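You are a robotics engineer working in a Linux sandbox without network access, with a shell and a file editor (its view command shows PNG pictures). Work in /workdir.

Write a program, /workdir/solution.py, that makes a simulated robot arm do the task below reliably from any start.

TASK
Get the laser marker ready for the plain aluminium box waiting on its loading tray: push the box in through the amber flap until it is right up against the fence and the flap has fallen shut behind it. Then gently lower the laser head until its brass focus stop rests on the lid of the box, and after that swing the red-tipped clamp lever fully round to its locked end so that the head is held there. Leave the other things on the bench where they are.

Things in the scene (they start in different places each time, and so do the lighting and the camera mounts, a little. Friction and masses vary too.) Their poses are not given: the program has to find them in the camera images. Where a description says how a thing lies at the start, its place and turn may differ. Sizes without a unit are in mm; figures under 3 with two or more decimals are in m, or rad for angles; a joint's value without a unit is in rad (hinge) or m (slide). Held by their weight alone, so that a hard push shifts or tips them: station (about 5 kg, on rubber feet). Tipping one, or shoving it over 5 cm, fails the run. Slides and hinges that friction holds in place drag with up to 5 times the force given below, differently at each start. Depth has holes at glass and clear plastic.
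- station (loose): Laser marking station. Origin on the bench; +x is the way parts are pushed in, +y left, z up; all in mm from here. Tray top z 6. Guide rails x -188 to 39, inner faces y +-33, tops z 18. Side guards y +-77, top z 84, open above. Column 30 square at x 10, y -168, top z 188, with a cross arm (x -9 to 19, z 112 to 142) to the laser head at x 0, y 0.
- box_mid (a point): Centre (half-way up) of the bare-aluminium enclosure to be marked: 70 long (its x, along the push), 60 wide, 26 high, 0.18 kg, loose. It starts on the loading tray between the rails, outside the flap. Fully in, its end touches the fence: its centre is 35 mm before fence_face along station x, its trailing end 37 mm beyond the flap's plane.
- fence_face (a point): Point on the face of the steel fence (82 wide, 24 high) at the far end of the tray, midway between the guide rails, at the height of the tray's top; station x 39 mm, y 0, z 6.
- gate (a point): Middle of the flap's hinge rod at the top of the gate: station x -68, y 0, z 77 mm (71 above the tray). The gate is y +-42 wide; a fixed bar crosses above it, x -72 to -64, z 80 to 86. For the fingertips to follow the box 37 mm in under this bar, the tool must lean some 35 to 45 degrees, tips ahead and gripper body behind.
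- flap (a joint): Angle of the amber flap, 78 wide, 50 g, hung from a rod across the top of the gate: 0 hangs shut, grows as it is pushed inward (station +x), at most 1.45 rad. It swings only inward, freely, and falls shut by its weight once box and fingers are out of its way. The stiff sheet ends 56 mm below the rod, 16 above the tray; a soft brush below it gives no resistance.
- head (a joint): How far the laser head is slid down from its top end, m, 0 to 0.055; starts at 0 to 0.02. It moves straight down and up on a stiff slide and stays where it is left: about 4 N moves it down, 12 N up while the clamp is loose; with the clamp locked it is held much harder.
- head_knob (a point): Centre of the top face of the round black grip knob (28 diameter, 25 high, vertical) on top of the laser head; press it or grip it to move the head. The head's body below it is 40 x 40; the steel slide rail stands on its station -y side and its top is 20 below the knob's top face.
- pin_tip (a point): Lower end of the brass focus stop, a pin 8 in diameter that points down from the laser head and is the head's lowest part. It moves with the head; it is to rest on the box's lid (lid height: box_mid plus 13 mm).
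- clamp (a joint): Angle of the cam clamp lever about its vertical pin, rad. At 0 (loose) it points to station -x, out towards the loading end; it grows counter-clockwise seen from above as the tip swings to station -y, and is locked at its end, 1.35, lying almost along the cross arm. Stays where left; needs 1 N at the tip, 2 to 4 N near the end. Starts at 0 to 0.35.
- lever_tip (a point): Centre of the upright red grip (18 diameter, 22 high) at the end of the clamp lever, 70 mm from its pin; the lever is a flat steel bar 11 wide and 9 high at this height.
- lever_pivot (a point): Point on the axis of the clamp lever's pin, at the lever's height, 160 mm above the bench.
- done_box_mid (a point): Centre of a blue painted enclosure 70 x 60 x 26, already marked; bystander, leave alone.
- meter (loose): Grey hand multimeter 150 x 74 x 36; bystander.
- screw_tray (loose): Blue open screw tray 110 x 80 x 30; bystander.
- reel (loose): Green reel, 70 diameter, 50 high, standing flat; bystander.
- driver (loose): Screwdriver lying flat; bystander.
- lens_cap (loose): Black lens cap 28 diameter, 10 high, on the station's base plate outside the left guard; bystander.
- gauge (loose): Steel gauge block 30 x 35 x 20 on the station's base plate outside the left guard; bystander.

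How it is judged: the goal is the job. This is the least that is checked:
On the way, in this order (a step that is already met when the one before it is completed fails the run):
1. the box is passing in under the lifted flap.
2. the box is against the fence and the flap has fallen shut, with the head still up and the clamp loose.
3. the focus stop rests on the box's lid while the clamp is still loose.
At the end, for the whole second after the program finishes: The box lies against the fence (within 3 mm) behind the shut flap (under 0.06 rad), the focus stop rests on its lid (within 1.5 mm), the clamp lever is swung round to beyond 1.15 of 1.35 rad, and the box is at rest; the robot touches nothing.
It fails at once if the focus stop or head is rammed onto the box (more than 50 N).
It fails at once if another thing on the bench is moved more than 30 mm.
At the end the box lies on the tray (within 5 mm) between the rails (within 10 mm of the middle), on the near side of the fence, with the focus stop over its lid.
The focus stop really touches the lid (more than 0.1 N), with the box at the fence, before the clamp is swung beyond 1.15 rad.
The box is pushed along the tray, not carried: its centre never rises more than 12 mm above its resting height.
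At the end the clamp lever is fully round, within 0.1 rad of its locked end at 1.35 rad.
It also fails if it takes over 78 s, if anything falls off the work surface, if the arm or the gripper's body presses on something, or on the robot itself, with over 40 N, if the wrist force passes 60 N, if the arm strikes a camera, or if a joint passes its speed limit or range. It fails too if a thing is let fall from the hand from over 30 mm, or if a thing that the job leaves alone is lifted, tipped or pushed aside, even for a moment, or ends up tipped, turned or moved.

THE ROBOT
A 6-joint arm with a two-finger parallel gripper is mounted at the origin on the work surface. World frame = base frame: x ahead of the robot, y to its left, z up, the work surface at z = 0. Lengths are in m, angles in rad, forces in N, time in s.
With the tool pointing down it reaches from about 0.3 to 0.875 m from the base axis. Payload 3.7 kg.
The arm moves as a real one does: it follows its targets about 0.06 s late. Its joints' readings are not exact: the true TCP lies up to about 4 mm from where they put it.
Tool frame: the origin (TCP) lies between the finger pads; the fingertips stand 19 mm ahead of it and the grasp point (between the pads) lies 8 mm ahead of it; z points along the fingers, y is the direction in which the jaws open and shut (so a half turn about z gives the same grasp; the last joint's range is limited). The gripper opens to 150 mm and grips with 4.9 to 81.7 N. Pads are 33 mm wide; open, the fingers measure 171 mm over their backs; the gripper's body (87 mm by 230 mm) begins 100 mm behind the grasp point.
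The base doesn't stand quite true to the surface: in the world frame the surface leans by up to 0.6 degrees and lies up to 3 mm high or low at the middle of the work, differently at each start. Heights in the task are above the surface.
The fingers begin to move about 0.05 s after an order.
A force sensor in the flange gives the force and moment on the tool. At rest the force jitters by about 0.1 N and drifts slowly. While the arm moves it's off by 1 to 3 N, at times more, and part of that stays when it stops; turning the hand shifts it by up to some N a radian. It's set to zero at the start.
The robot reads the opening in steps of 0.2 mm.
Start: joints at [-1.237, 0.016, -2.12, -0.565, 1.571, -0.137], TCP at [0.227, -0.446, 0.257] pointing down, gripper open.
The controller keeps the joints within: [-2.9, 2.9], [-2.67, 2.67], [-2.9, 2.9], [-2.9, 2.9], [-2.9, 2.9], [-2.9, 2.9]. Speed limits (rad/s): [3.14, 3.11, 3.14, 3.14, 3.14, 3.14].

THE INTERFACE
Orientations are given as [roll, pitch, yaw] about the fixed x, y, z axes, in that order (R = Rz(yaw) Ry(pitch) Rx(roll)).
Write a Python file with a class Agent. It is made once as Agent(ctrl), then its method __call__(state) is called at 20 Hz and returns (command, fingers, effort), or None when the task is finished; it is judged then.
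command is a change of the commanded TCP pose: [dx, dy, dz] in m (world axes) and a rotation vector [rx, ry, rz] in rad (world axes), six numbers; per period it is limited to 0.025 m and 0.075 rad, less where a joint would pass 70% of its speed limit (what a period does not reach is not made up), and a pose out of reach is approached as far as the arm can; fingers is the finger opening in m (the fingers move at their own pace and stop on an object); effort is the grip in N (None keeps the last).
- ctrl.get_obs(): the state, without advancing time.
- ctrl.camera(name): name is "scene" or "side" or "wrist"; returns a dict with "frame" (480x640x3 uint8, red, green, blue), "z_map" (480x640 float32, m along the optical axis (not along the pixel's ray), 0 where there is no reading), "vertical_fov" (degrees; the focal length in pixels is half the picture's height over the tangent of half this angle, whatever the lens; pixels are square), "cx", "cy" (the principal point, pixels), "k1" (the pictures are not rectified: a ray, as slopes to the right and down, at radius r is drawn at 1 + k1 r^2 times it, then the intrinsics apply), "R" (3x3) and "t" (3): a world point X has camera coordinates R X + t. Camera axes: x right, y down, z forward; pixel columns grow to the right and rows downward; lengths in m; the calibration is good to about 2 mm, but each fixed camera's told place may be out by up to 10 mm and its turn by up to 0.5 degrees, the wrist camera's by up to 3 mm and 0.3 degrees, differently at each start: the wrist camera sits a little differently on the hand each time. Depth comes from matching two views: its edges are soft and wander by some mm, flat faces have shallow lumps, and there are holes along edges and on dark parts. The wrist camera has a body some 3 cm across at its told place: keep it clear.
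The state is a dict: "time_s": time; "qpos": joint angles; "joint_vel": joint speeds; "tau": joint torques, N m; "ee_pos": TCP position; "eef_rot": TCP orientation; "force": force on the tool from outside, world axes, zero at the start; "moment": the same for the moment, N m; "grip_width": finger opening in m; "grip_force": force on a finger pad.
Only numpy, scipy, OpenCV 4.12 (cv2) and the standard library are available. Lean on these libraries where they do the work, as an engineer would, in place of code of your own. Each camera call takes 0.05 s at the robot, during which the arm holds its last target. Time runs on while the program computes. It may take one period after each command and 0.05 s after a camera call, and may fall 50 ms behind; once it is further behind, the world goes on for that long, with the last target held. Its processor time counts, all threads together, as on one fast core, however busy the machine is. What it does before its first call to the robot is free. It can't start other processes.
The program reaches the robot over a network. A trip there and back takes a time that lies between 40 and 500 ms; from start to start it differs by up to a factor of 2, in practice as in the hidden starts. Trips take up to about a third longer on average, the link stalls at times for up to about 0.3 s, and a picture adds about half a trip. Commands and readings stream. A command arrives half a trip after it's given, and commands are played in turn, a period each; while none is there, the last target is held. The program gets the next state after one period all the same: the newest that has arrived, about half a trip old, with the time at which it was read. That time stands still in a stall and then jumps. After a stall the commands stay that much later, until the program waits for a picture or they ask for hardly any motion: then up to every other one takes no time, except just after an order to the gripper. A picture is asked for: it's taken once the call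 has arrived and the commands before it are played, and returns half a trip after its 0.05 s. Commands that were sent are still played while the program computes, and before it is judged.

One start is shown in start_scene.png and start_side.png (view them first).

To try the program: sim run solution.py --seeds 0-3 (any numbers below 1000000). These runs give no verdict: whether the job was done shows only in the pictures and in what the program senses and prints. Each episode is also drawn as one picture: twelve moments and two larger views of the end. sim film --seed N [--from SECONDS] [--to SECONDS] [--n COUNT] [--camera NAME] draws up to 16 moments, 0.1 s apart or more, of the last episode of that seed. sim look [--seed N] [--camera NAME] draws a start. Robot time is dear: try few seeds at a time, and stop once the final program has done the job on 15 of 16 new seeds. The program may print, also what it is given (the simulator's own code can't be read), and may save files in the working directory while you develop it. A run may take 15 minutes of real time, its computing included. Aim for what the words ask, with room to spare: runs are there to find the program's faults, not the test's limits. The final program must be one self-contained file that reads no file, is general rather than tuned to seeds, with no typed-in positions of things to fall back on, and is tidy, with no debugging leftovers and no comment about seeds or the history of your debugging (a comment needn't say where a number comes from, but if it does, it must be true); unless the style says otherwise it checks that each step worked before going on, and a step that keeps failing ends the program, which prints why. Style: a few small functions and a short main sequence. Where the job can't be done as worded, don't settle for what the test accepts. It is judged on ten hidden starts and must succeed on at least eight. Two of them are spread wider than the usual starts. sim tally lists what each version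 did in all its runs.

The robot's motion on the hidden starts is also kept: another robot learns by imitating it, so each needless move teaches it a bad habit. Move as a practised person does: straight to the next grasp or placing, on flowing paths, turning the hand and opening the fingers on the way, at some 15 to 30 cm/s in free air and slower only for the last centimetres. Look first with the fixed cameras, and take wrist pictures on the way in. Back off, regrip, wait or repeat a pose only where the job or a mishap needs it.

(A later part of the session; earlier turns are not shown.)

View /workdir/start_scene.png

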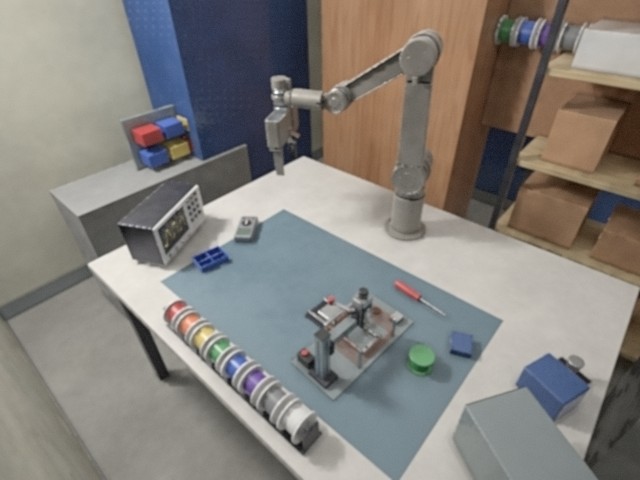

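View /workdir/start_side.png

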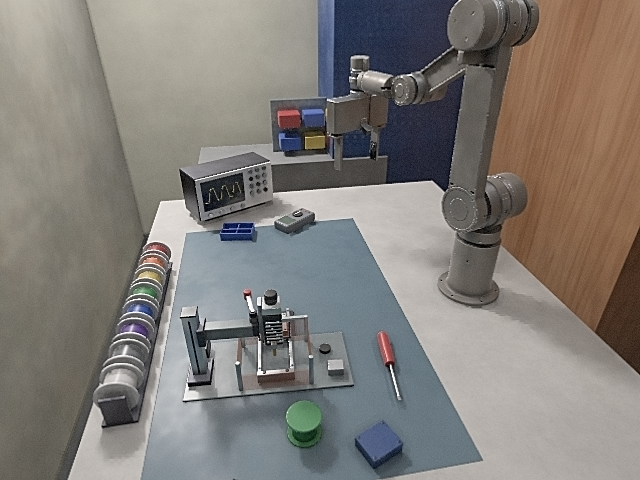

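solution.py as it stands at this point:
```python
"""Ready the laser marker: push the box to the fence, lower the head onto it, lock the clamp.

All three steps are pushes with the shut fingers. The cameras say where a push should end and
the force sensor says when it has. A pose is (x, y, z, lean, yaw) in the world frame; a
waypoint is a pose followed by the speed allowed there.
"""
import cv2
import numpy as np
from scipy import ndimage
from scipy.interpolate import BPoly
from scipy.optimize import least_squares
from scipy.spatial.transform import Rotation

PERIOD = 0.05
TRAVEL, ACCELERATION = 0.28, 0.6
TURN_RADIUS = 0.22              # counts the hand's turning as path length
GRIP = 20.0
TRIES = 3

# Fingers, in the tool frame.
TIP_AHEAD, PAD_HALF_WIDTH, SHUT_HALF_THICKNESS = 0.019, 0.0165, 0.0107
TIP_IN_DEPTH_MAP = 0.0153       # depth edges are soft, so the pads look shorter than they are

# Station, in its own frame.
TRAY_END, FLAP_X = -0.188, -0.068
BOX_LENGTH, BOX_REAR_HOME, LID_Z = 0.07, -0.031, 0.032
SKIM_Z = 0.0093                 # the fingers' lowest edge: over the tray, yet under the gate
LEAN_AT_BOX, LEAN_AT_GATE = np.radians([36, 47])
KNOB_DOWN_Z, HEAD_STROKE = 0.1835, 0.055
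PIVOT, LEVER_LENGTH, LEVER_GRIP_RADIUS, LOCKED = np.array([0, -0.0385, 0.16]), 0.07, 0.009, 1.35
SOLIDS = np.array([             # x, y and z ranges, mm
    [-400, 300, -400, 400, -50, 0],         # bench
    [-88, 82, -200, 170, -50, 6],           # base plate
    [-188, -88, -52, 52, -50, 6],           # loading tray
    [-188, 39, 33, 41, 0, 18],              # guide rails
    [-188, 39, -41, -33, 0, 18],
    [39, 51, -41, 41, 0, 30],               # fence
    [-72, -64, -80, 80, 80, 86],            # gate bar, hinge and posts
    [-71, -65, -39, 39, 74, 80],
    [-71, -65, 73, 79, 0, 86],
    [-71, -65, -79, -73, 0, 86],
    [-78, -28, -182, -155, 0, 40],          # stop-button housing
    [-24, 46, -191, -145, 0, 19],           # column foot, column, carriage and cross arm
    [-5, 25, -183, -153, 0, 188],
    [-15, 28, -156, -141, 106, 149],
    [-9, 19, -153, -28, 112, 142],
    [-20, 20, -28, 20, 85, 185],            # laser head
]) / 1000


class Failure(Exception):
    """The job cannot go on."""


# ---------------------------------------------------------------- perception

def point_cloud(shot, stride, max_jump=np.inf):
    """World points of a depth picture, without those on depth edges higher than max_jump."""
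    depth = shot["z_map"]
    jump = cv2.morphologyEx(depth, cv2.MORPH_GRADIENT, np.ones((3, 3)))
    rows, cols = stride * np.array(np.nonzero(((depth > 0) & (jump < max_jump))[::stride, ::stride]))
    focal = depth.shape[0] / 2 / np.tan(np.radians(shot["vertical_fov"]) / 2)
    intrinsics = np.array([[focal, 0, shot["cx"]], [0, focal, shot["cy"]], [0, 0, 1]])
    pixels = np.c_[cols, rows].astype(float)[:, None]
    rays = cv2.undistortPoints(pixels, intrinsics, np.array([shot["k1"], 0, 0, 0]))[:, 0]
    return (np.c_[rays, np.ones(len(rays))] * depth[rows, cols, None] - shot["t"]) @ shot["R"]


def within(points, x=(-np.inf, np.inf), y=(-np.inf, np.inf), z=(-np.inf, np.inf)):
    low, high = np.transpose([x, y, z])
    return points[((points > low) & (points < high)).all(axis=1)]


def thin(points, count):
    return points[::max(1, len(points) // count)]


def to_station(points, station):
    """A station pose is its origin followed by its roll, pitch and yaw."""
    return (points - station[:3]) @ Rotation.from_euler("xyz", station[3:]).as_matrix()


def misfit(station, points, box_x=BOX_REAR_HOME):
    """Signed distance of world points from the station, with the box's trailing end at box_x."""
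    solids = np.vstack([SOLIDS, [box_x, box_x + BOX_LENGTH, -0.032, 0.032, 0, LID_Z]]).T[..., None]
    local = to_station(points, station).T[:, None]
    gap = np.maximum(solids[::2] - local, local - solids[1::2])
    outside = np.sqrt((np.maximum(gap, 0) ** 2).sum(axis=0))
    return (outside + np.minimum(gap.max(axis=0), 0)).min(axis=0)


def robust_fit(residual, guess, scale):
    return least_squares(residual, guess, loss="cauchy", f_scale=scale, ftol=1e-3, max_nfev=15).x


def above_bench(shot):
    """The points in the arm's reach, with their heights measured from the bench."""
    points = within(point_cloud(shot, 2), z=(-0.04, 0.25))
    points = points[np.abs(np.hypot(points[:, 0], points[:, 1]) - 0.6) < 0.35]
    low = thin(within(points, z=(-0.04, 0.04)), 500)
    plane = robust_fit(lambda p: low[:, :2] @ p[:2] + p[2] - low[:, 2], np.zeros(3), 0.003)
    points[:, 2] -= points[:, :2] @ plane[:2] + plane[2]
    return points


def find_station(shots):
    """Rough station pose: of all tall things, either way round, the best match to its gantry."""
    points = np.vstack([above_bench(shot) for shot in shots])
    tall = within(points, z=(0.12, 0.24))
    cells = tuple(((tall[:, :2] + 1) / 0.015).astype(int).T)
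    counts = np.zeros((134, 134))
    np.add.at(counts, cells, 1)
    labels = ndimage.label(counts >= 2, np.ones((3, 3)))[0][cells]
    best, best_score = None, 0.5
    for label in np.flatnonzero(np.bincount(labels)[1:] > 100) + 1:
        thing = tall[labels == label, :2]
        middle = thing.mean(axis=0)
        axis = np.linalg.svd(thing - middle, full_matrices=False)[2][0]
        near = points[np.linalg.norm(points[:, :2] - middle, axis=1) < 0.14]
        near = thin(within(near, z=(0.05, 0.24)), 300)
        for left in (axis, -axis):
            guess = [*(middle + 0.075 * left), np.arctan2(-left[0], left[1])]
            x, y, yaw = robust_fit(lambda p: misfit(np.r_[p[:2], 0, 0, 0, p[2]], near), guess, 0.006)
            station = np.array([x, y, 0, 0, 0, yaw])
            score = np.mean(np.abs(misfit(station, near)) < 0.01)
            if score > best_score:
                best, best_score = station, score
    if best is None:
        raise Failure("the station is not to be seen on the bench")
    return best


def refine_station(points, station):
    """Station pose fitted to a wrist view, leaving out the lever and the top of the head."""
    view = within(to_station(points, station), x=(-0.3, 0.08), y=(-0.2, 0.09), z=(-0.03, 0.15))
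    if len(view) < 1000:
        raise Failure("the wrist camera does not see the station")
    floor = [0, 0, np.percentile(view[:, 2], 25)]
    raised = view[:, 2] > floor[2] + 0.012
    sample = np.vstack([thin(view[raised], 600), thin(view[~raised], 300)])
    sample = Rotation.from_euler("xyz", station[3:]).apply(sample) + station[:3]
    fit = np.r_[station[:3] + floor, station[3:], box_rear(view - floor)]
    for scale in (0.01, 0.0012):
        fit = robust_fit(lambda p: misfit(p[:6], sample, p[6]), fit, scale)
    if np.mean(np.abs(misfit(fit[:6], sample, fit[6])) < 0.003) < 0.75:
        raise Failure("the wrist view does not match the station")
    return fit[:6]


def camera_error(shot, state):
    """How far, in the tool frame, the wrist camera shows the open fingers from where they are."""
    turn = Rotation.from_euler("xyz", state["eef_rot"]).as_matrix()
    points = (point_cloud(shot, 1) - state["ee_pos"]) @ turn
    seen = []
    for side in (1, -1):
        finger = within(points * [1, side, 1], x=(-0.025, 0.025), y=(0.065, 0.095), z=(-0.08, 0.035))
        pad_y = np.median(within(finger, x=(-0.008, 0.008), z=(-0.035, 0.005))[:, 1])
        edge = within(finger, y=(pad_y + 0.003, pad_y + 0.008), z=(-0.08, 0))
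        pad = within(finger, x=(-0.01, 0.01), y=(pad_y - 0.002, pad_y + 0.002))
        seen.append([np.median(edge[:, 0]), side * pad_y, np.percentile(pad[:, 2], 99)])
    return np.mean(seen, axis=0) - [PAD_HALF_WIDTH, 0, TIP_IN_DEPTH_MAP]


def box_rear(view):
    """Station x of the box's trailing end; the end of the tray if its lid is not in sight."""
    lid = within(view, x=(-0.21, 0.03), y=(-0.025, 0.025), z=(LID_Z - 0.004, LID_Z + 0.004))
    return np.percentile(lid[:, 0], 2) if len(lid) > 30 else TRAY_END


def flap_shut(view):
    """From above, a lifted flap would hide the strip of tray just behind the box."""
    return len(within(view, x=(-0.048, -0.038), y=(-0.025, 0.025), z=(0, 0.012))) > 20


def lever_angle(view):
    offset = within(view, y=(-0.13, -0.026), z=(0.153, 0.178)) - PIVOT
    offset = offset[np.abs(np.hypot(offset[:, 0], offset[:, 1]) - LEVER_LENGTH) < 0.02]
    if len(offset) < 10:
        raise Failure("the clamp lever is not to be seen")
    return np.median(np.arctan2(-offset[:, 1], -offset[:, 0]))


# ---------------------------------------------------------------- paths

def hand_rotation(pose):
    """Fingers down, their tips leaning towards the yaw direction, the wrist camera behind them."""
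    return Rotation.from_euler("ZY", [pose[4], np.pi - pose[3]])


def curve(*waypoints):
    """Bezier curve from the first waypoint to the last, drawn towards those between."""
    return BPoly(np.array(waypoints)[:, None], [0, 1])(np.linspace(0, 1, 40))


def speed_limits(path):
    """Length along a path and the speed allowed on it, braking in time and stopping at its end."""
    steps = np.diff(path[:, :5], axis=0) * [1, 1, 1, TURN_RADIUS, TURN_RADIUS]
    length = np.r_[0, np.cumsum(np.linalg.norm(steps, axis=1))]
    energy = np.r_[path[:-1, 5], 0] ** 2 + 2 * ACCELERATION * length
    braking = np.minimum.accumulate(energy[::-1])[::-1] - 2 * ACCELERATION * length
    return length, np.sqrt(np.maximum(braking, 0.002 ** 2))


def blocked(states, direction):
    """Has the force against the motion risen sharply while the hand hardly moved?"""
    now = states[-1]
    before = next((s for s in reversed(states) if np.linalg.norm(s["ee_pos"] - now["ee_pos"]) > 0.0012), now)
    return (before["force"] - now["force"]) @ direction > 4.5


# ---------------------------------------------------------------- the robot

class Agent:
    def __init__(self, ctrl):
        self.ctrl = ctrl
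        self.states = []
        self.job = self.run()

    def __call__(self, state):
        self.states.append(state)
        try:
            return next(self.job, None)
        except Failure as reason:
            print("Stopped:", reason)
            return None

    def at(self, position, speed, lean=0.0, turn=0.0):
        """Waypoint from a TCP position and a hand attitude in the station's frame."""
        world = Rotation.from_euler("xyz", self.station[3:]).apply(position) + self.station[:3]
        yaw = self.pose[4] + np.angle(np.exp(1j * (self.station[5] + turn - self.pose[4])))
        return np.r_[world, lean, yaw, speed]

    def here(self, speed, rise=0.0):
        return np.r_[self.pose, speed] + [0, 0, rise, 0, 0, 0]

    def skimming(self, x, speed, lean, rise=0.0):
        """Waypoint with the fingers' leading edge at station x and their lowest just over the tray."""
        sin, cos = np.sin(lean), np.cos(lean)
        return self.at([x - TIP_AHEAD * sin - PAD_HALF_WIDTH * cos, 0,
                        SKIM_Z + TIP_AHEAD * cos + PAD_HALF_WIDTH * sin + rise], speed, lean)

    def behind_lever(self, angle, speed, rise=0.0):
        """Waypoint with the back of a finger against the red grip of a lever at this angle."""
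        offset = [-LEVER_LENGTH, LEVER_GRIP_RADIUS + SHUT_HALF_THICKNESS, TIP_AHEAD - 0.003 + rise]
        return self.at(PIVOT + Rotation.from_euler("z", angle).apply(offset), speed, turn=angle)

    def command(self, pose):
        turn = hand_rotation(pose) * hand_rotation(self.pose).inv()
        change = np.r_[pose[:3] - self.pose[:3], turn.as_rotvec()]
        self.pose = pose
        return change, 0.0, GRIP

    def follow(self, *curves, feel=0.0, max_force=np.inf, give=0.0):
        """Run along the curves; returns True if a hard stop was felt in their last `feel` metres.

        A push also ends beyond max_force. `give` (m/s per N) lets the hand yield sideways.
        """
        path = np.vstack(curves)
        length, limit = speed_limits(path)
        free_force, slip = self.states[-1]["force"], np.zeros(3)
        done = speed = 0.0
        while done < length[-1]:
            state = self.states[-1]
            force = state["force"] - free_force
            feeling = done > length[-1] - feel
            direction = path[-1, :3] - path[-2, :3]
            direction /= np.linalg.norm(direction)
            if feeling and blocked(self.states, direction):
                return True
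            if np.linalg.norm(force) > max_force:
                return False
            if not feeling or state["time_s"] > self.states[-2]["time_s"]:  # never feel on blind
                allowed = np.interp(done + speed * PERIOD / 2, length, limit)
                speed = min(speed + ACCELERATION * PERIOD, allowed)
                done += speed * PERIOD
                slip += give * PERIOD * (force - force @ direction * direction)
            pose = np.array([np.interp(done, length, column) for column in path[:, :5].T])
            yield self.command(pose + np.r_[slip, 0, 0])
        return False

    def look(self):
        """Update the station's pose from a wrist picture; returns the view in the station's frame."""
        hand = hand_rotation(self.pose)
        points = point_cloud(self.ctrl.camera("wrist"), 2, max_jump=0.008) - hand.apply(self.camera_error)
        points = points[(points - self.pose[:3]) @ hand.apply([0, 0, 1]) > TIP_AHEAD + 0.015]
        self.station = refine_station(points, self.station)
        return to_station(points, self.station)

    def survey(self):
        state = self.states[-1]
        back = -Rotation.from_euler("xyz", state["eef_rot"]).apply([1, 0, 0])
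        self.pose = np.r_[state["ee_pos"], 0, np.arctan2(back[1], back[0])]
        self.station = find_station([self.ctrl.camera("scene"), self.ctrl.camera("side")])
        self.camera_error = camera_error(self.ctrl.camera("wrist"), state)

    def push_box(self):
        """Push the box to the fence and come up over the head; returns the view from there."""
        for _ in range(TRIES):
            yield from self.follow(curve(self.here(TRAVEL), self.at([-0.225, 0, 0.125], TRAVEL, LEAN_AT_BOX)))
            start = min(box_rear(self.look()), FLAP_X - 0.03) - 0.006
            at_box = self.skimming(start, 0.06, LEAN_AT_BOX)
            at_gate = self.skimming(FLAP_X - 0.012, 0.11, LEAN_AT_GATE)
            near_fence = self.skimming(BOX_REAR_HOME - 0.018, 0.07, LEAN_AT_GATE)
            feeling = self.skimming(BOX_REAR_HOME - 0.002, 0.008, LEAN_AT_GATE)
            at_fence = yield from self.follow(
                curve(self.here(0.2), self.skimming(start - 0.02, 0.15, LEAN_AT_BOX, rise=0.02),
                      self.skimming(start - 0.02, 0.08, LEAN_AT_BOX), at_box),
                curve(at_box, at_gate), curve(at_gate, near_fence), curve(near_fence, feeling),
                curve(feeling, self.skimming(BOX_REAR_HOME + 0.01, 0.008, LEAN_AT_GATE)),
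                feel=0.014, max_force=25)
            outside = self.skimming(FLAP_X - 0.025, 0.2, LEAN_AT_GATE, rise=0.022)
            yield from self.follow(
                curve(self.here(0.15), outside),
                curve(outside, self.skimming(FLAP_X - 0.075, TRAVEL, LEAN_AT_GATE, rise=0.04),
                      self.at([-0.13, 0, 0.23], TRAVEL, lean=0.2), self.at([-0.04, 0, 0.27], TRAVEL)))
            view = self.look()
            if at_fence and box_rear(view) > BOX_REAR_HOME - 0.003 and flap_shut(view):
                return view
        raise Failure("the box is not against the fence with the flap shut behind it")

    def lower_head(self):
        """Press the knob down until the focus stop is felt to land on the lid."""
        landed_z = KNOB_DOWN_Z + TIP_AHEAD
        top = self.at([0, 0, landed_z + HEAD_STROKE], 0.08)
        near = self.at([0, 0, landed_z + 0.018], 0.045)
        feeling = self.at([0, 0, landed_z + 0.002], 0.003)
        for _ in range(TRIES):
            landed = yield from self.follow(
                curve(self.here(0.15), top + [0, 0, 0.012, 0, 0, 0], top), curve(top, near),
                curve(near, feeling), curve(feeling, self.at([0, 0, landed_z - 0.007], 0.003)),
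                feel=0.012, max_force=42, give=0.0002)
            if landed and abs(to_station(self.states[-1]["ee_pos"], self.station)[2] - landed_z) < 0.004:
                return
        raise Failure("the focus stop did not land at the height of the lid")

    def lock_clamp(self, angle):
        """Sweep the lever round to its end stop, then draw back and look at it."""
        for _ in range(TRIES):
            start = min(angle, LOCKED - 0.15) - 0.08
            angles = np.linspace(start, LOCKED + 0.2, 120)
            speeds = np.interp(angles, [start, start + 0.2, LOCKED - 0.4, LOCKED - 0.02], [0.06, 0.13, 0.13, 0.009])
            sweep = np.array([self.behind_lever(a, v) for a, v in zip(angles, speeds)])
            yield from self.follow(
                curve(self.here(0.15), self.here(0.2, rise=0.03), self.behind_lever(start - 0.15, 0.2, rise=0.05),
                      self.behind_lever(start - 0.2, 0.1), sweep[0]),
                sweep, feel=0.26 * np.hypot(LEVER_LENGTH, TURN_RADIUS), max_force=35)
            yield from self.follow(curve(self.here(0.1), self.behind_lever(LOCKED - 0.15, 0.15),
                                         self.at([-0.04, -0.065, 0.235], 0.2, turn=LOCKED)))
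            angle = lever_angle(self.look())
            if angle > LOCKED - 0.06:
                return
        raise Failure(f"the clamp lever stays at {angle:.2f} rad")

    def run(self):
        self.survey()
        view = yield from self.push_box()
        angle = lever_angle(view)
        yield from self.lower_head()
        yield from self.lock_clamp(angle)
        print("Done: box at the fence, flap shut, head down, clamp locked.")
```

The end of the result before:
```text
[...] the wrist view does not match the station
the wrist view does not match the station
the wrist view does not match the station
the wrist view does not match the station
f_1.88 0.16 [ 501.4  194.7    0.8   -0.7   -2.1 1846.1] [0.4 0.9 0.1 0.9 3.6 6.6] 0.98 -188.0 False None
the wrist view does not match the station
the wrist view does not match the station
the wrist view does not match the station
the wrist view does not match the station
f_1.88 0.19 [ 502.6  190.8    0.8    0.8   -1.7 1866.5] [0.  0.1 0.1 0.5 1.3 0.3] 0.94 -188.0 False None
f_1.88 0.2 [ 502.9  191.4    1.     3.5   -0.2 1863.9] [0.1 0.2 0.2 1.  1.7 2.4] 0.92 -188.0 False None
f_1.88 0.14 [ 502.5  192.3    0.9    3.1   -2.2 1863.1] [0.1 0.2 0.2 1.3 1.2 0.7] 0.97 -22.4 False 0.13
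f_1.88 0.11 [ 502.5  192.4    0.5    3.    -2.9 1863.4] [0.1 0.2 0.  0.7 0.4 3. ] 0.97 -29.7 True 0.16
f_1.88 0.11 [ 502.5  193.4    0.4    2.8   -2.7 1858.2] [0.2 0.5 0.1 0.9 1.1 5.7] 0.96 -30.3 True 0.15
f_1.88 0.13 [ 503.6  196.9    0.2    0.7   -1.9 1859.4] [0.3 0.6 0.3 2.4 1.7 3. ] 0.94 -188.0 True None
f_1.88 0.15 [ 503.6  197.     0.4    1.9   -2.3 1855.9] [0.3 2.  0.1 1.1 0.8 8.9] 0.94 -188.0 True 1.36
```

```bash
cd /workdir; sed -i 's/"cauchy"/"soft_l1"/' solution.py; cat > dev_tail.py <<'E'

import pickle
np.set_printoptions(precision=1,suppress=True,floatmode='fixed')
_A=Agent
class Agent(_A):
    def __init__(s,c): super().__init__(c); s.L=[]; s.seg=[]
    def __call__(s,st):
        r=super().__call__(st); s.L.append((st,s.pose.copy() if hasattr(s,'pose') else None))
        if r is None: pickle.dump((s.L,s.seg),open('/workdir/data/r_%.0f_%.0f.pkl'%(s.s0[0]*1e3,s.s0[1]*1e3),'wb'))
        return r
    def survey(s):
        super().survey(); s.s0=s.station; print('coarse',s.station*1e3,'cam',s.camera_error*1e3)
    def look(s):
        o=s.station; v=super().look()
        try: a=round(lever_angle(v),3)
        except Failure: a=None
        print(' look d',(s.station-o)*1e3,'rear %.1f'%(box_rear(v)*1e3),'flap',len(within(v,x=(-0.048,-0.038),y=(-0.025,0.025),z=(0,0.012))),'lever',a); return v
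    def follow(s,*c,**k):
        i=len(s.L); f0=s.states[-1]['force']; r=yield from super().follow(*c,**k); st=s.states[-1]; s.seg.append((i,len(s.L),s.station.copy(),k))
        if k:
            R=Rotation.from_euler('xyz',s.station[3:]).as_matrix()
            print(' t %.1f'%st['time_s'],r,to_station(st['ee_pos'],s.station)*1e3,'F',(st['force']-f0)@R,'earlier',(s.states[-16]['force']-f0)@R)
        return r
E
cat solution.py dev_tail.py > dev.py; sim run dev.py --seeds 0-3
```

```text
seed 0: ran (22.42 s, 0.57 s of it while the program computed)
  peaks (forces smoothed over 0.04 s; joint_speed as a share of its limit): {'wrist_N': 18.51, 'joint_speed': 0.31}
  printed:
    coarse [ 538.6   95.8    0.0    0.0    0.0 1256.6] cam [-3.9  0.6 -2.6]
     look d [ 2.4 -2.1  3.9 -6.5 -5.3 -2.7] rear -150.4 flap 0 lever None
     t 7.5 True [-54.6   0.0  34.5] F [-6.9 -0.0  2.3] earlier [-0.8 -0.9  0.9]
     look d [ 0.2  0.2  0.1  1.2 -2.2  3.3] rear -30.0 flap 75 lever 0.295
     t 13.0 True [  0.0  -0.0 204.6] F [ 0.0  5.5 13.1] earlier [0.4 3.7 8.2]
     t 19.7 True [ -33.2 -105.1  176.6] F [ -9.0   7.8 -10.1] earlier [ -5.2   3.6 -12.9]
     look d [  2.4   3.6  -0.0   0.8  -2.3 -16.3] rear -188.0 flap 68 lever 1.313
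    Done: box at the fence, flap shut, head down, clamp locked.
seed 1: ran (22.46 s, 0.48 s of it while the program computed)
  peaks (forces smoothed over 0.04 s; joint_speed as a share of its limit): {'wrist_N': 18.27, 'joint_speed': 0.21}
  printed:
    coarse [ 508.0  192.0    0.0    0.0    0.0 1868.7] cam [-2.5 -2.1 -1.6]
     look d [-5.4 -0.4  0.9  3.1 -2.0 -5.9] rear -161.3 flap 0 lever None
     t 7.8 True [-54.0   0.0  34.6] F [-6.1  1.0 -0.6] earlier [-1.1 -0.6 -0.3]
     look d [-0.2  0.8 -0.8 -0.4 -1.3  2.1] rear -28.5 flap 52 lever 0.159
     t 13.5 True [  0.1   0.3 204.0] F [ 1.6  6.3 15.3] earlier [1.5 2.9 9.6]
     t 19.8 True [ -33.8 -103.5  176.5] F [ -4.1 -10.7 -11.9] earlier [ -0.4 -13.7 -13.0]
     look d [  0.3   2.7  -0.2  -1.0   1.0 -14.5] rear -188.0 flap 62 lever 1.32
    Done: box at the fence, flap shut, head down, clamp locked.
seed 2: ran (23.2 s, 0.58 s of it while the program computed)
  peaks (forces smoothed over 0.04 s; joint_speed as a share of its limit): {'wrist_N': 18.95, 'joint_speed': 0.27}
  printed:
    coarse [ 601.3  -26.6    0.0    0.0    0.0 1306.4] cam [-3.4  0.4 -0.5]
     look d [-12.4 -10.5   2.2   1.4  -9.0  22.7] rear -151.8 flap 0 lever None
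     t 8.1 True [-49.9  -0.2  34.5] F [-5.9  0.3  0.3] earlier [-0.8  0.1 -0.3]
     look d [  2.3   3.9  -1.1  -2.3   1.5 -26.1] rear -29.3 flap 54 lever 0.276
     t 14.1 True [  0.1   0.0 204.1] F [ 0.8  5.8 14.7] earlier [1.1 2.6 9.4]
     t 20.4 True [ -33.3 -103.5  176.1] F [ -3.9  -2.9 -11.7] earlier [  0.1  -6.7 -13.4]
     look d [  1.8   1.1  -0.2  -5.4   3.1 -11.1] rear -188.0 flap 63 lever 1.332
    Done: box at the fence, flap shut, head down, clamp locked.
seed 3: ran (24.41 s, 0.57 s of it while the program computed)
  peaks (forces smoothed over 0.04 s; joint_speed as a share of its limit): {'wrist_N': 18.14, 'joint_speed': 0.22}
  printed:
    coarse [ 614.6  -18.1    0.0    0.0    0.0 1626.7] cam [-1.6 -0.3 -1.5]
     look d [ -1.0  -3.7   2.1 -14.3  -4.6  -4.3] rear -166.8 flap 0 lever None
     t 7.9 True [-53.6  -0.1  34.9] F [-7.9  1.1  0.2] earlier [-1.5 -0.6 -0.3]
     look d [ 0.1  0.3 -1.5 -3.4  0.5  4.0] rear -28.0 flap 73 lever 0.233
     t 13.8 True [ -0.4   0.0 204.3] F [ 1.9  5.4 13.3] earlier [1.5 2.5 8.1]
     t 21.6 True [ -33.7 -105.5  177.2] F [-11.0  -3.7 -14.4] earlier [ -7.6  -6.2 -15.5]
     look d [ -0.1   3.0   0.1   0.9  -1.6 -15.1] rear -188.0 flap 63 lever 1.329
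    Done: box at the fence, flap shut, head down, clamp locked.
seed 0 drawn, picture: /workdir/pics/film_16_0.png
seed 1 drawn, picture: /workdir/pics/film_16_1.png
seed 2 drawn, picture: /workdir/pics/film_16_2.png
seed 3 drawn, picture: /workdir/pics/film_16_3.png
4 run
```

View /workdir/pics/film_16_2.png

```bash
cd /workdir; cat > prof.py <<'E'
from solution import *
import pickle,sys
np.set_printoptions(precision=1,suppress=True,floatmode='fixed')
L,seg=pickle.load(open(sys.argv[1],'rb'))[:2]
for a,b,S,k in seg:
    print('--',k); R=Rotation.from_euler('xyz',S[3:]).as_matrix()
    for i in range(a,b,4):
        st,p=L[i]; print('%.2f'%st['time_s'],to_station(p[:3],S)*1e3,to_station(st['ee_pos'],S)*1e3,'v %.0f'%(np.linalg.norm(L[i+1][1][:3]-p[:3])*2e4),st['force']@R,'w%.0f'%(st['grip_width']*1e3))
E
ls data/r_*; python3 prof.py data/r_615*
```

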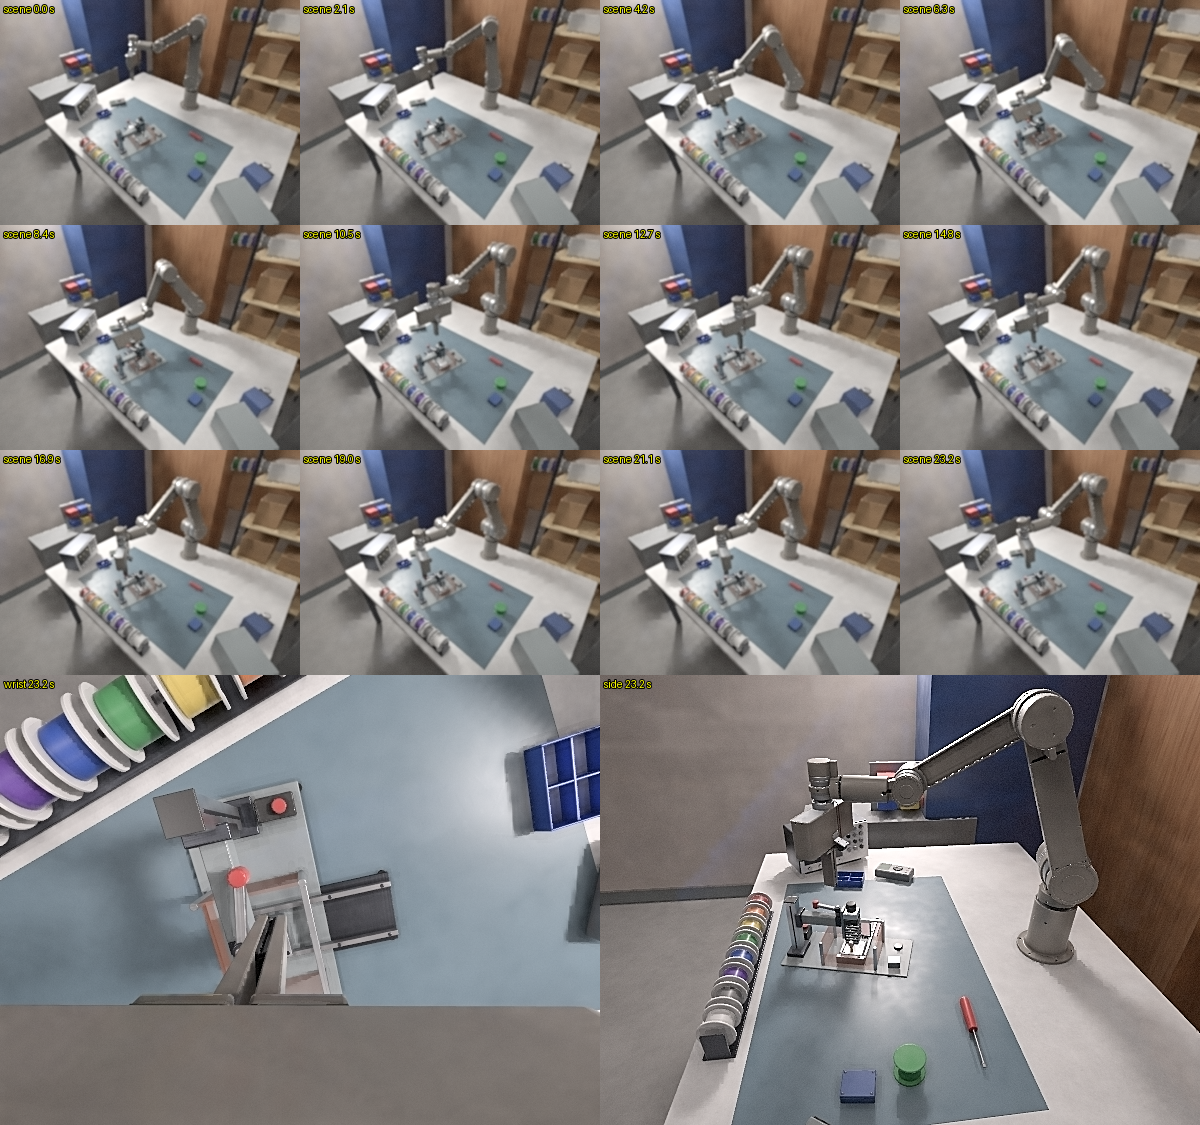

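```text
data/r_508_192.pkl
data/r_539_96.pkl
data/r_601_-27.pkl
data/r_615_-18.pkl
-- {}
0.00 [-404.1  410.0  256.5] [-404.7  411.2  256.9] v 57 [0.0 0.0 0.0] w150
1.23 [-396.5  392.6  250.9] [-404.6  411.1  257.0] v 170 [-0.3  0.7 -0.2] w150
1.44 [-380.2  355.3  238.9] [-398.9  397.3  253.6] v 264 [-0.6  0.2  0.5] w118
1.63 [-360.0  308.9  224.0] [-384.9  365.2  243.3] v 264 [-1.3  1.7  0.3] w84
1.84 [-339.7  262.4  209.2] [-363.7  316.5  227.8] v 264 [-3.0  0.1 -0.1] w47
2.03 [-319.4  216.0  194.3] [-344.2  271.9  213.5] v 264 [-0.1  1.7  0.3] w13
2.23 [-299.1  169.6  179.4] [-324.0  225.5  198.6] v 264 [-1.2 -0.1  0.6] w0
2.43 [-278.8  123.2  164.5] [-303.7  179.2  183.6] v 264 [-1.4  0.1  1.6] w0
2.64 [-258.6   76.8  149.6] [-283.5  132.9  168.9] v 264 [ 0.2 -1.9 -1.9] w0
2.83 [-239.5   33.2  135.6] [-264.0   88.3  154.4] v 190 [-0.7 -0.2  0.8] w0
3.03 [-228.3    7.5  127.4] [-244.0   42.7  139.6] v 60 [-1.5  0.1 -0.8] w0
3.24 [-225.5    1.2  125.4] [-229.8   10.8  128.5] v 11 [-1.7 -0.6 -0.6] w0
3.43 [-225.0    0.1  125.0] [-226.2    2.0  126.1] v 2 [-1.2  0.5  0.0] w0
-- {'feel': 0.014, 'max_force': 25}
3.54 [-220.7   -3.8  122.4] [-221.8   -3.2  125.3] v 60 [-0.7  0.2  0.1] w0
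4.09 [-219.7   -2.7  101.4] [-221.3   -4.0  124.3] v 178 [-0.6  0.6  0.7] w0
4.28 [-217.5   -1.1   68.8] [-221.1   -4.0  109.8] v 139 [-1.2 -1.4  1.1] w0
4.48 [-212.8   -0.2   44.8] [-218.2   -1.0   75.1] v 95 [-0.3 -0.3  0.4] w0
4.69 [-201.4   -0.0   34.7] [-214.1    0.3   47.5] v 63 [-1.2 -0.7  0.4] w0
4.89 [-189.7    0.0   34.4] [-203.7    0.5   34.6] v 59 [-0.4 -0.3 -0.6] w0
5.08 [-177.5    0.0   34.4] [-192.1   -0.4   34.6] v 65 [-2.1 -1.0  0.1] w0
5.28 [-164.0    0.0   34.4] [-181.0   -0.5   35.2] v 72 [-2.0 -0.5 -1.3] w0
5.48 [-149.0   -0.0   34.3] [-167.4   -0.2   35.0] v 79 [-1.9 -0.2 -0.2] w0
5.69 [-132.6    0.0   34.3] [-152.0   -0.2   35.0] v 88 [-1.6 -0.1  0.0] w0
5.88 [-114.4   -0.0   34.3] [-136.5   -0.1   35.0] v 97 [-0.6  0.4 -0.9] w0
6.09 [-94.3   0.0  34.3] [-118.7   -0.2   35.0] v 93 [-2.2 -0.2  0.0] w0
6.28 [-77.4   0.0  34.3] [-100.0   -0.0   34.7] v 72 [-2.1 -0.5  1.0] w0
6.47 [-66.1   0.0  34.3] [-81.6   0.4  34.9] v 35 [-2.1 -0.0  0.0] w0
6.68 [-60.8  -0.0  34.3] [-68.2   0.0  35.0] v 16 [-1.1  0.2  0.1] w0
6.88 [-58.3   0.0  34.3] [-62.2  -0.1  35.0] v 8 [-1.9 -0.1 -0.5] w0
7.09 [-56.7  -0.0  34.3] [-59.3  -0.2  34.9] v 8 [-2.5 -0.5  0.2] w0
7.28 [-55.1  -0.0  34.3] [-57.7  -0.2  35.0] v 8 [-2.7 -0.5  0.0] w0
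7.49 [-53.9   0.0  34.3] [-56.0  -0.1  35.0] v 8 [-2.4 -0.2 -0.3] w0
7.69 [-52.3  -0.0  34.3] [-54.7  -0.2  35.0] v 8 [-2.7 -0.0 -0.3] w0
7.88 [-50.7   0.0  34.3] [-53.8  -0.0  34.9] v 30 [-6.7  0.8  0.4] w0
-- {}
7.93 [-52.1   0.0  34.8] [-53.6  -0.1  34.9] v 60 [-8.6  1.3  0.3] w0
8.14 [-72.1   0.0  41.3] [-53.5  -0.1  35.1] v 168 [-10.6   1.7  -0.1] w0
8.33 [-105.9    0.0   52.3] [-63.8   0.5  39.1] v 194 [-0.2 -0.7 -0.8] w0
8.53 [-135.9   -0.0   75.5] [-97.4  -0.7  51.3] v 196 [-1.2 -0.5 -0.3] w0
8.73 [-139.8    0.0  114.4] [-132.9   -0.6   67.3] v 202 [-2.2 -0.9 -2.8] w0
8.94 [-131.7    0.0  154.5] [-142.0   -0.1  108.0] v 210 [-2.0 -1.4 -0.7] w0
9.14 [-115.3   -0.0  193.7] [-134.7    0.0  148.7] v 218 [-1.8 -1.1 -0.9] w0
9.33 [-90.7  -0.0 230.4] [-120.3    0.1  186.6] v 227 [-2.7  0.5 -0.6] w0
9.53 [-61.5  -0.0 257.6] [-97.4   0.1 224.2] v 144 [-1.8  0.1  0.7] w0
9.74 [-43.8   0.0 268.2] [-65.9  -0.3 256.4] v 35 [-1.3 -0.9  0.7] w0
9.93 [-40.4   0.0 269.8] [-45.3  -0.7 269.3] v 5 [-0.9  0.3  0.7] w0
-- {'feel': 0.012, 'max_force': 42, 'give': 0.0002}
10.13 [-38.9  -0.7 271.4] [-41.8  -1.0 271.6] v 60 [-1.1 -0.0 -0.3] w0
10.59 [-19.6  -0.4 269.3] [-40.7  -0.8 272.0] v 109 [-1.6 -0.0 -0.7] w0
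10.79 [ -1.9  -0.1 262.2] [-25.5  -0.3 270.5] v 80 [-0.9  0.4 -0.7] w0
10.99 [ -0.0  -0.0 247.3] [ -4.2  -0.3 266.0] v 69 [-1.1 -0.7  0.0] w0
11.20 [  0.0  -0.0 234.5] [  0.6   0.0 250.6] v 57 [ 0.1 -0.6 -0.1] w0
11.40 [  0.0  -0.0 223.9] [ -0.2  -0.0 236.6] v 47 [-0.6 -0.3 -0.8] w0
11.59 [  0.1   0.2 215.7] [ -0.4  -0.2 227.3] v 30 [1.0 7.5 8.3] w0
11.79 [  0.2   0.5 210.7] [ -0.4  -0.1 218.4] v 18 [0.8 6.3 8.0] w0
11.99 [  0.3   0.7 207.7] [ -0.4  -0.1 213.1] v 11 [1.0 4.7 7.7] w0
12.19 [  0.3   0.9 205.9] [ -0.4  -0.0 209.9] v 6 [0.6 4.4 8.3] w0
12.40 [  0.4   1.1 204.9] [ -0.4  -0.0 208.1] v 4 [0.4 3.8 8.5] w0
12.59 [  0.5   1.2 204.2] [ -0.4   0.0 207.1] v 3 [0.9 3.5 7.5] w0
12.79 [  0.5   1.3 203.6] [ -0.4   0.0 206.6] v 3 [0.4 3.0 8.3] w0
12.99 [  0.6   1.4 203.0] [ -0.4   0.1 206.1] v 3 [0.6 2.6 7.7] w0
13.19 [  0.7   1.5 202.4] [ -0.4   0.1 205.7] v 3 [0.3 2.5 7.8] w0
13.40 [  0.7   1.6 201.8] [ -0.4   0.1 205.1] v 3 [0.3 1.9 7.9] w0
13.59 [  0.8   1.7 201.2] [ -0.4   0.1 204.6] v 3 [0.3 1.4 7.3] w0
13.79 [  0.9   1.8 200.6] [ -0.4   0.0 204.4] v 30 [ 1.0  4.4 11.9] w0
-- {'feel': np.float64(0.060025661179199025), 'max_force': 35}
13.85 [  0.7   1.7 202.1] [ -0.4   0.0 204.3] v 60 [ 0.8  5.4 13.0] w0
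14.05 [-12.4  -2.2 216.3] [ -0.4  -0.0 204.3] v 178 [ 1.6  7.4 16.4] w0
14.23 [-45.1 -11.6 211.5] [ -3.3   1.5 208.6] v 161 [ 0.2  0.4 -2.2] w0
14.44 [-64.8 -18.7 192.6] [-35.9 -10.3 219.6] v 103 [-0.3 -0.3  0.6] w0
14.65 [-70.6 -24.2 179.6] [-62.4 -16.4 197.7] v 39 [-2.1 -0.4 -0.0] w0
14.84 [-71.9 -28.5 176.2] [-70.1 -21.7 181.2] v 20 [-1.6  0.6 -0.6] w0
15.04 [-72.5 -32.6 176.0] [-72.0 -26.6 175.5] v 24 [-1.2  0.8 -0.6] w0
15.24 [-72.7 -38.0 176.0] [-73.5 -31.6 176.8] v 33 [-0.6  1.1  0.0] w0
15.44 [-72.4 -45.3 176.0] [-73.9 -36.3 177.0] v 41 [-1.3  0.8 -0.8] w0
15.64 [-71.2 -53.3 176.0] [-74.0 -42.5 176.9] v 41 [-0.1  3.0  2.1] w0
15.83 [-69.1 -61.2 176.0] [-73.3 -50.2 176.8] v 41 [-0.7  4.3  0.8] w0
16.04 [-66.1 -68.8 176.0] [-71.6 -58.5 176.8] v 41 [-1.8  5.2  0.6] w0
16.24 [-62.3 -76.0 176.0] [-69.1 -66.2 176.8] v 41 [-2.0  3.5  1.6] w0
16.43 [-57.7 -82.8 176.0] [-66.1 -73.2 176.8] v 41 [-2.2  4.9  1.0] w0
16.64 [-52.9 -88.4 176.0] [-62.0 -80.4 176.8] v 31 [-3.3  4.7  1.0] w0
16.84 [-48.8 -92.4 176.0] [-57.4 -86.6 176.8] v 24 [-3.4  1.8 -1.1] w0
17.04 [-45.5 -95.2 176.0] [-53.3 -91.3 176.8] v 18 [-4.7  1.4 -0.9] w0
17.24 [-42.9 -97.2 176.0] [-50.0 -94.5 176.9] v 14 [-5.9  0.3 -3.0] w0
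17.45 [-40.8 -98.7 176.0] [-47.2 -96.9 176.9] v 11 [-6.7 -0.5 -3.5] w0
17.65 [-39.2 -99.7 176.0] [-45.0 -98.5 177.0] v 8 [-6.8 -0.9 -3.0] w0
17.84 [ -38.0 -100.5  176.0] [-43.2 -99.7 177.0] v 6 [-5.4 -0.7 -2.8] w0
18.04 [ -37.1 -101.1  176.0] [ -41.8 -100.6  177.1] v 5 [-5.5 -0.4 -2.3] w0
18.24 [ -36.3 -101.5  176.0] [ -40.9 -101.2  177.1] v 4 [-6.4 -1.3 -2.4] w0
18.45 [ -35.8 -101.8  176.0] [ -39.8 -101.8  177.1] v 3 [-4.6 -0.9 -2.3] w0
18.65 [ -35.3 -102.1  176.0] [ -39.2 -102.1  177.1] v 3 [-5.2 -1.1 -2.5] w0
18.85 [ -34.8 -102.4  176.0] [ -38.8 -102.4  177.1] v 3 [-5.6 -0.7 -2.5] w0
19.03 [ -34.3 -102.6  176.0] [ -38.5 -102.6  177.1] v 3 [-6.1 -0.6 -2.0] w0
19.25 [ -33.8 -102.9  176.0] [ -37.9 -102.9  177.1] v 3 [-6.2 -0.3 -1.9] w0
19.44 [ -33.3 -103.2  176.0] [ -37.6 -103.2  177.1] v 3 [-6.3  0.1 -1.6] w0
19.64 [ -32.8 -103.4  176.0] [ -37.0 -103.5  177.1] v 3 [-4.9 -0.2 -1.6] w0
19.84 [ -32.3 -103.7  176.0] [ -36.7 -103.6  177.1] v 3 [-6.3 -0.3 -1.7] w0
20.04 [ -31.8 -103.9  176.0] [ -35.8 -104.1  177.2] v 3 [-4.9 -0.6 -2.1] w0
20.23 [ -31.2 -104.2  176.0] [ -35.4 -104.3  177.2] v 3 [-5.3 -0.5 -2.0] w0
20.45 [ -30.7 -104.4  176.0] [ -34.9 -104.5  177.2] v 3 [-6.1 -0.3 -2.6] w0
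20.65 [ -30.2 -104.6  176.0] [ -34.5 -104.8  177.2] v 3 [-6.3 -0.7 -2.5] w0
20.84 [ -29.7 -104.9  176.0] [ -34.2 -105.0  177.2] v 3 [-6.8 -0.8 -2.5] w0
21.05 [ -29.2 -105.1  176.0] [ -33.8 -105.2  177.2] v 3 [-7.2 -0.3 -2.2] w0
21.25 [ -28.7 -105.3  176.0] [ -33.8 -105.3  177.2] v 3 [-8.4  0.5 -1.7] w0
21.44 [ -28.2 -105.5  176.0] [ -33.7 -105.4  177.2] v 3 [-9.3  1.0 -1.4] w0
-- {}
21.59 [ -28.3 -105.4  176.0] [ -33.7 -105.5  177.2] v 19 [-10.1   1.7  -1.4] w0
21.80 [ -33.5 -101.1  178.4] [ -33.6 -105.6  177.2] v 69 [-10.9   1.9  -1.1] w0
21.99 [-39.5 -88.5 194.4] [ -33.8 -104.3  177.3] v 160 [-2.0 -0.2 -2.2] w0
22.19 [-40.6 -72.1 222.0] [-37.9 -94.4 185.0] v 113 [ 0.7  0.9 -1.4] w0
22.39 [-40.1 -65.6 233.8] [-41.2 -77.7 212.9] v 17 [ 1.2  2.3 -1.2] w0
22.60 [-40.0 -65.0 235.0] [-40.7 -67.3 234.9] v 0 [0.0 1.6 0.6] w0
```

```bash
cd /workdir; python3 - <<'E'
s=open('solution.py').read()
def rep(a,b):
    global s
    assert s.count(a)==1,a
    s=s.replace(a,b)
rep('''"""Length along a path and the speed allowed on it, braking in time and stopping at its end."""''','''"""Length along a path and the squared speed allowed on it, braking in time for what follows."""''')
rep("return length, np.sqrt(np.maximum(braking, 0.002 ** 2))","return length, np.maximum(braking, 0.002 ** 2)")
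rep("allowed = np.interp(done + speed * PERIOD / 2, length, limit)","allowed = np.sqrt(np.interp(done + speed * PERIOD / 2, length, limit))")
rep('''        A push also ends beyond max_force. `give` (m/s per N) lets the hand yield sideways.
''','''        Forces count from their value at the end of the first curve, which lies in free air.
        A push also ends beyond max_force. `give` (m/s per N) lets the hand yield sideways.
''')
rep('''        free_force, slip = self.states[-1]["force"], np.zeros(3)
        done = speed = 0.0
''','''        direction = (path[-1, :3] - path[-2, :3]) / np.linalg.norm(path[-1, :3] - path[-2, :3])
        done, speed, slip = 0.0, 0.0, np.zeros(3)
''')
rep('''            force = state["force"] - free_force
''','''            if done <= length[len(curves[0]) - 1]:
                free_force = state["force"]
            force = state["force"] - free_force
''')
rep('''            direction = path[-1, :3] - path[-2, :3]
            direction /= np.linalg.norm(direction)
''','')
rep("# never feel on blind","# hold while the link stalls")
rep("@ direction > 4.5","@ direction > 4.0")
rep("0.1835, 0.055","0.185, 0.055")
rep("landed_z + 0.018], 0.045","landed_z + 0.014], 0.05")
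rep("landed_z + 0.002], 0.003","landed_z + 0.001], 0.004")
rep("landed_z - 0.007], 0.003","landed_z - 0.008], 0.003")
rep("feel=0.012, max_force=42","feel=0.013, max_force=42")
rep("[start, start + 0.2, LOCKED - 0.4, LOCKED - 0.02], [0.06, 0.13, 0.13, 0.009]","[start, start + 0.2, LOCKED - 0.2, LOCKED], [0.12, 0.2, 0.2, 0.022]")
rep("start = min(angle, LOCKED - 0.15) - 0.08","start = min(angle, LOCKED - 0.35) - 0.08")
rep("self.behind_lever(start - 0.2, 0.1)","self.behind_lever(start - 0.15, 0.16)")
rep("self.behind_lever(start - 0.15, 0.2, rise=0.05)","self.behind_lever(start - 0.12, 0.2, rise=0.05)")
rep("self.skimming(start, 0.06, LEAN","self.skimming(start, 0.07, LEAN")
rep("FLAP_X - 0.012, 0.11,","FLAP_X - 0.012, 0.13,")
rep("BOX_REAR_HOME - 0.002, 0.008","BOX_REAR_HOME - 0.001, 0.008")
rep("BOX_REAR_HOME + 0.01, 0.008","BOX_REAR_HOME + 0.012, 0.008")
rep("feel=0.014,","feel=0.016,")
open('solution.py','w').write(s)
s=open('dev_tail.py').read()
rep("def __init__(s,c): super().__init__(c);","""def __init__(s,c):
        class W:
            def camera(w,n): s.shots.append((n,c.camera(n),s.pose.copy(),getattr(s,'station',None),getattr(s,'camera_error',None))); return s.shots[-1][1]
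        s.shots=[]; super().__init__(W());""")
rep("(s.L,s.seg)","(s.L,s.seg,s.shots)")
rep("f0=s.states[-1]['force']; r=yield from super().follow(*c,**k);","r=yield from super().follow(*c,**k); f0=s.L[min(i+15,len(s.L)-1)][0]['force'];")
open('dev_tail.py','w').write(s)
E
rm data/r_*; cat solution.py dev_tail.py > dev.py; sim run dev.py --seeds 2,4,5,8 | grep -v drawn
```

```text
seed 2: ran (18.37 s, 0.52 s of it while the program computed)
  peaks (forces smoothed over 0.04 s; joint_speed as a share of its limit): {'wrist_N': 19.37, 'joint_speed': 0.27}
  printed:
    coarse [ 601.3  -26.6    0.0    0.0    0.0 1306.4] cam [-3.4  0.3 -0.8]
     look d [-12.6 -10.4   1.8   1.0  -8.3  23.6] rear -150.9 flap 0 lever None
     t 7.2 True [-50.5  -0.2  34.6] F [-5.0 -0.4 -0.2] earlier [-0.5 -0.8 -0.7]
     look d [  2.2   3.5  -1.2  -3.0   1.8 -24.9] rear -27.8 flap 61 lever 0.278
     t 12.5 True [  0.1   0.0 204.6] F [ 0.2  5.6 12.1] earlier [0.5 3.4 7.7]
     t 15.6 True [ -33.3 -103.6  176.3] F [-2.3  1.0  3.5] earlier [-0.4 -2.0 -0.5]
     look d [  2.2   1.2  -0.1  -4.2   1.9 -12.2] rear -188.0 flap 67 lever 1.333
    Done: box at the fence, flap shut, head down, clamp locked.
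seed 4: ran (18.99 s, 0.36 s of it while the program computed)
  peaks (forces smoothed over 0.04 s; joint_speed as a share of its limit): {'wrist_N': 19.77, 'joint_speed': 0.27}
  printed:
    coarse [ 553.4  -41.5    0.0    0.0    0.0 1304.9] cam [-0.6 -0.1  0.2]
     look d [-4.7  1.1  4.1 -0.8  2.4 -4.1] rear -154.3 flap 0 lever None
     t 7.2 True [-53.0  -0.3  34.9] F [-4.9  0.6  1.4] earlier [-0.3 -0.5  0.7]
     look d [ 1.0  1.9 -0.7  0.8  0.6 -7.9] rear -28.5 flap 61 lever 0.166
     t 12.9 True [ -0.3  -0.2 204.0] F [-0.5  6.3 13.1] earlier [-0.4  4.0  8.5]
     t 16.3 True [ -34.2 -104.9  177.0] F [-12.6  -5.3  -0.2] earlier [-10.4  -7.4  -2.3]
     look d [ 2.0  1.3 -0.2 -0.8  1.1 -7.3] rear -188.0 flap 67 lever 1.308
    Done: box at the fence, flap shut, head down, clamp locked.
seed 5: ran (18.99 s, 0.57 s of it while the program computed)
  peaks (forces smoothed over 0.04 s; joint_speed as a share of its limit): {'wrist_N': 16.92, 'joint_speed': 0.28}
  printed:
    coarse [ 535.6  158.9    0.0    0.0    0.0 1437.9] cam [ 0.9  0.6 -0.1]
     look d [-3.0 -1.3  2.8 -0.3 -9.0 -6.8] rear -166.8 flap 0 lever None
     t 7.4 True [-52.6  -0.2  35.0] F [-7.9  2.2 -0.4] earlier [-2.8  0.6 -1.8]
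     look d [ 0.1  1.5 -0.3 -3.0  0.4 -3.9] rear -28.7 flap 52 lever 0.059
     t 12.8 True [ -0.1   0.0 203.7] F [-0.1  4.8 12.3] earlier [0.7 2.7 8.1]
     t 16.3 True [ -33.1 -104.3  176.7] F [-10.0   4.7   1.6] earlier [-5.5  3.0 -1.8]
     look d [  2.1   2.6  -0.2  -1.7   1.5 -13.4] rear -188.0 flap 63 lever 1.319
    Done: box at the fence, flap shut, head down, clamp locked.
seed 8: ran (20.0 s, 0.56 s of it while the program computed)
  peaks (forces smoothed over 0.04 s; joint_speed as a share of its limit): {'wrist_N': 26.47, 'joint_speed': 0.26}
  printed:
    coarse [ 526.3  111.4    0.0    0.0    0.0 1770.3] cam [-2.2 -1.0 -1.9]
     look d [-7.9  0.2  1.1  5.6 -1.6 13.0] rear -144.2 flap 0 lever None
     t 8.0 True [-49.6  -0.0  34.9] F [-5.5  2.0  0.5] earlier [-1.4  0.2 -0.7]
     look d [  1.0   4.6  -1.3  -4.3   1.7 -26.4] rear -28.4 flap 52 lever 0.271
     t 13.6 True [ -0.8   0.0 204.5] F [-1.6  4.9 12.3] earlier [-1.4  4.0  8.4]
     t 17.1 True [ -33.0 -103.9  176.6] F [-10.9  -4.8   2.0] earlier [-6.4 -8.0 -1.0]
     look d [  0.9   2.7  -0.1  -3.8   3.7 -13.3] rear -188.0 flap 63 lever 1.317
    Done: box at the fence, flap shut, head down, clamp locked.
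4 run
```

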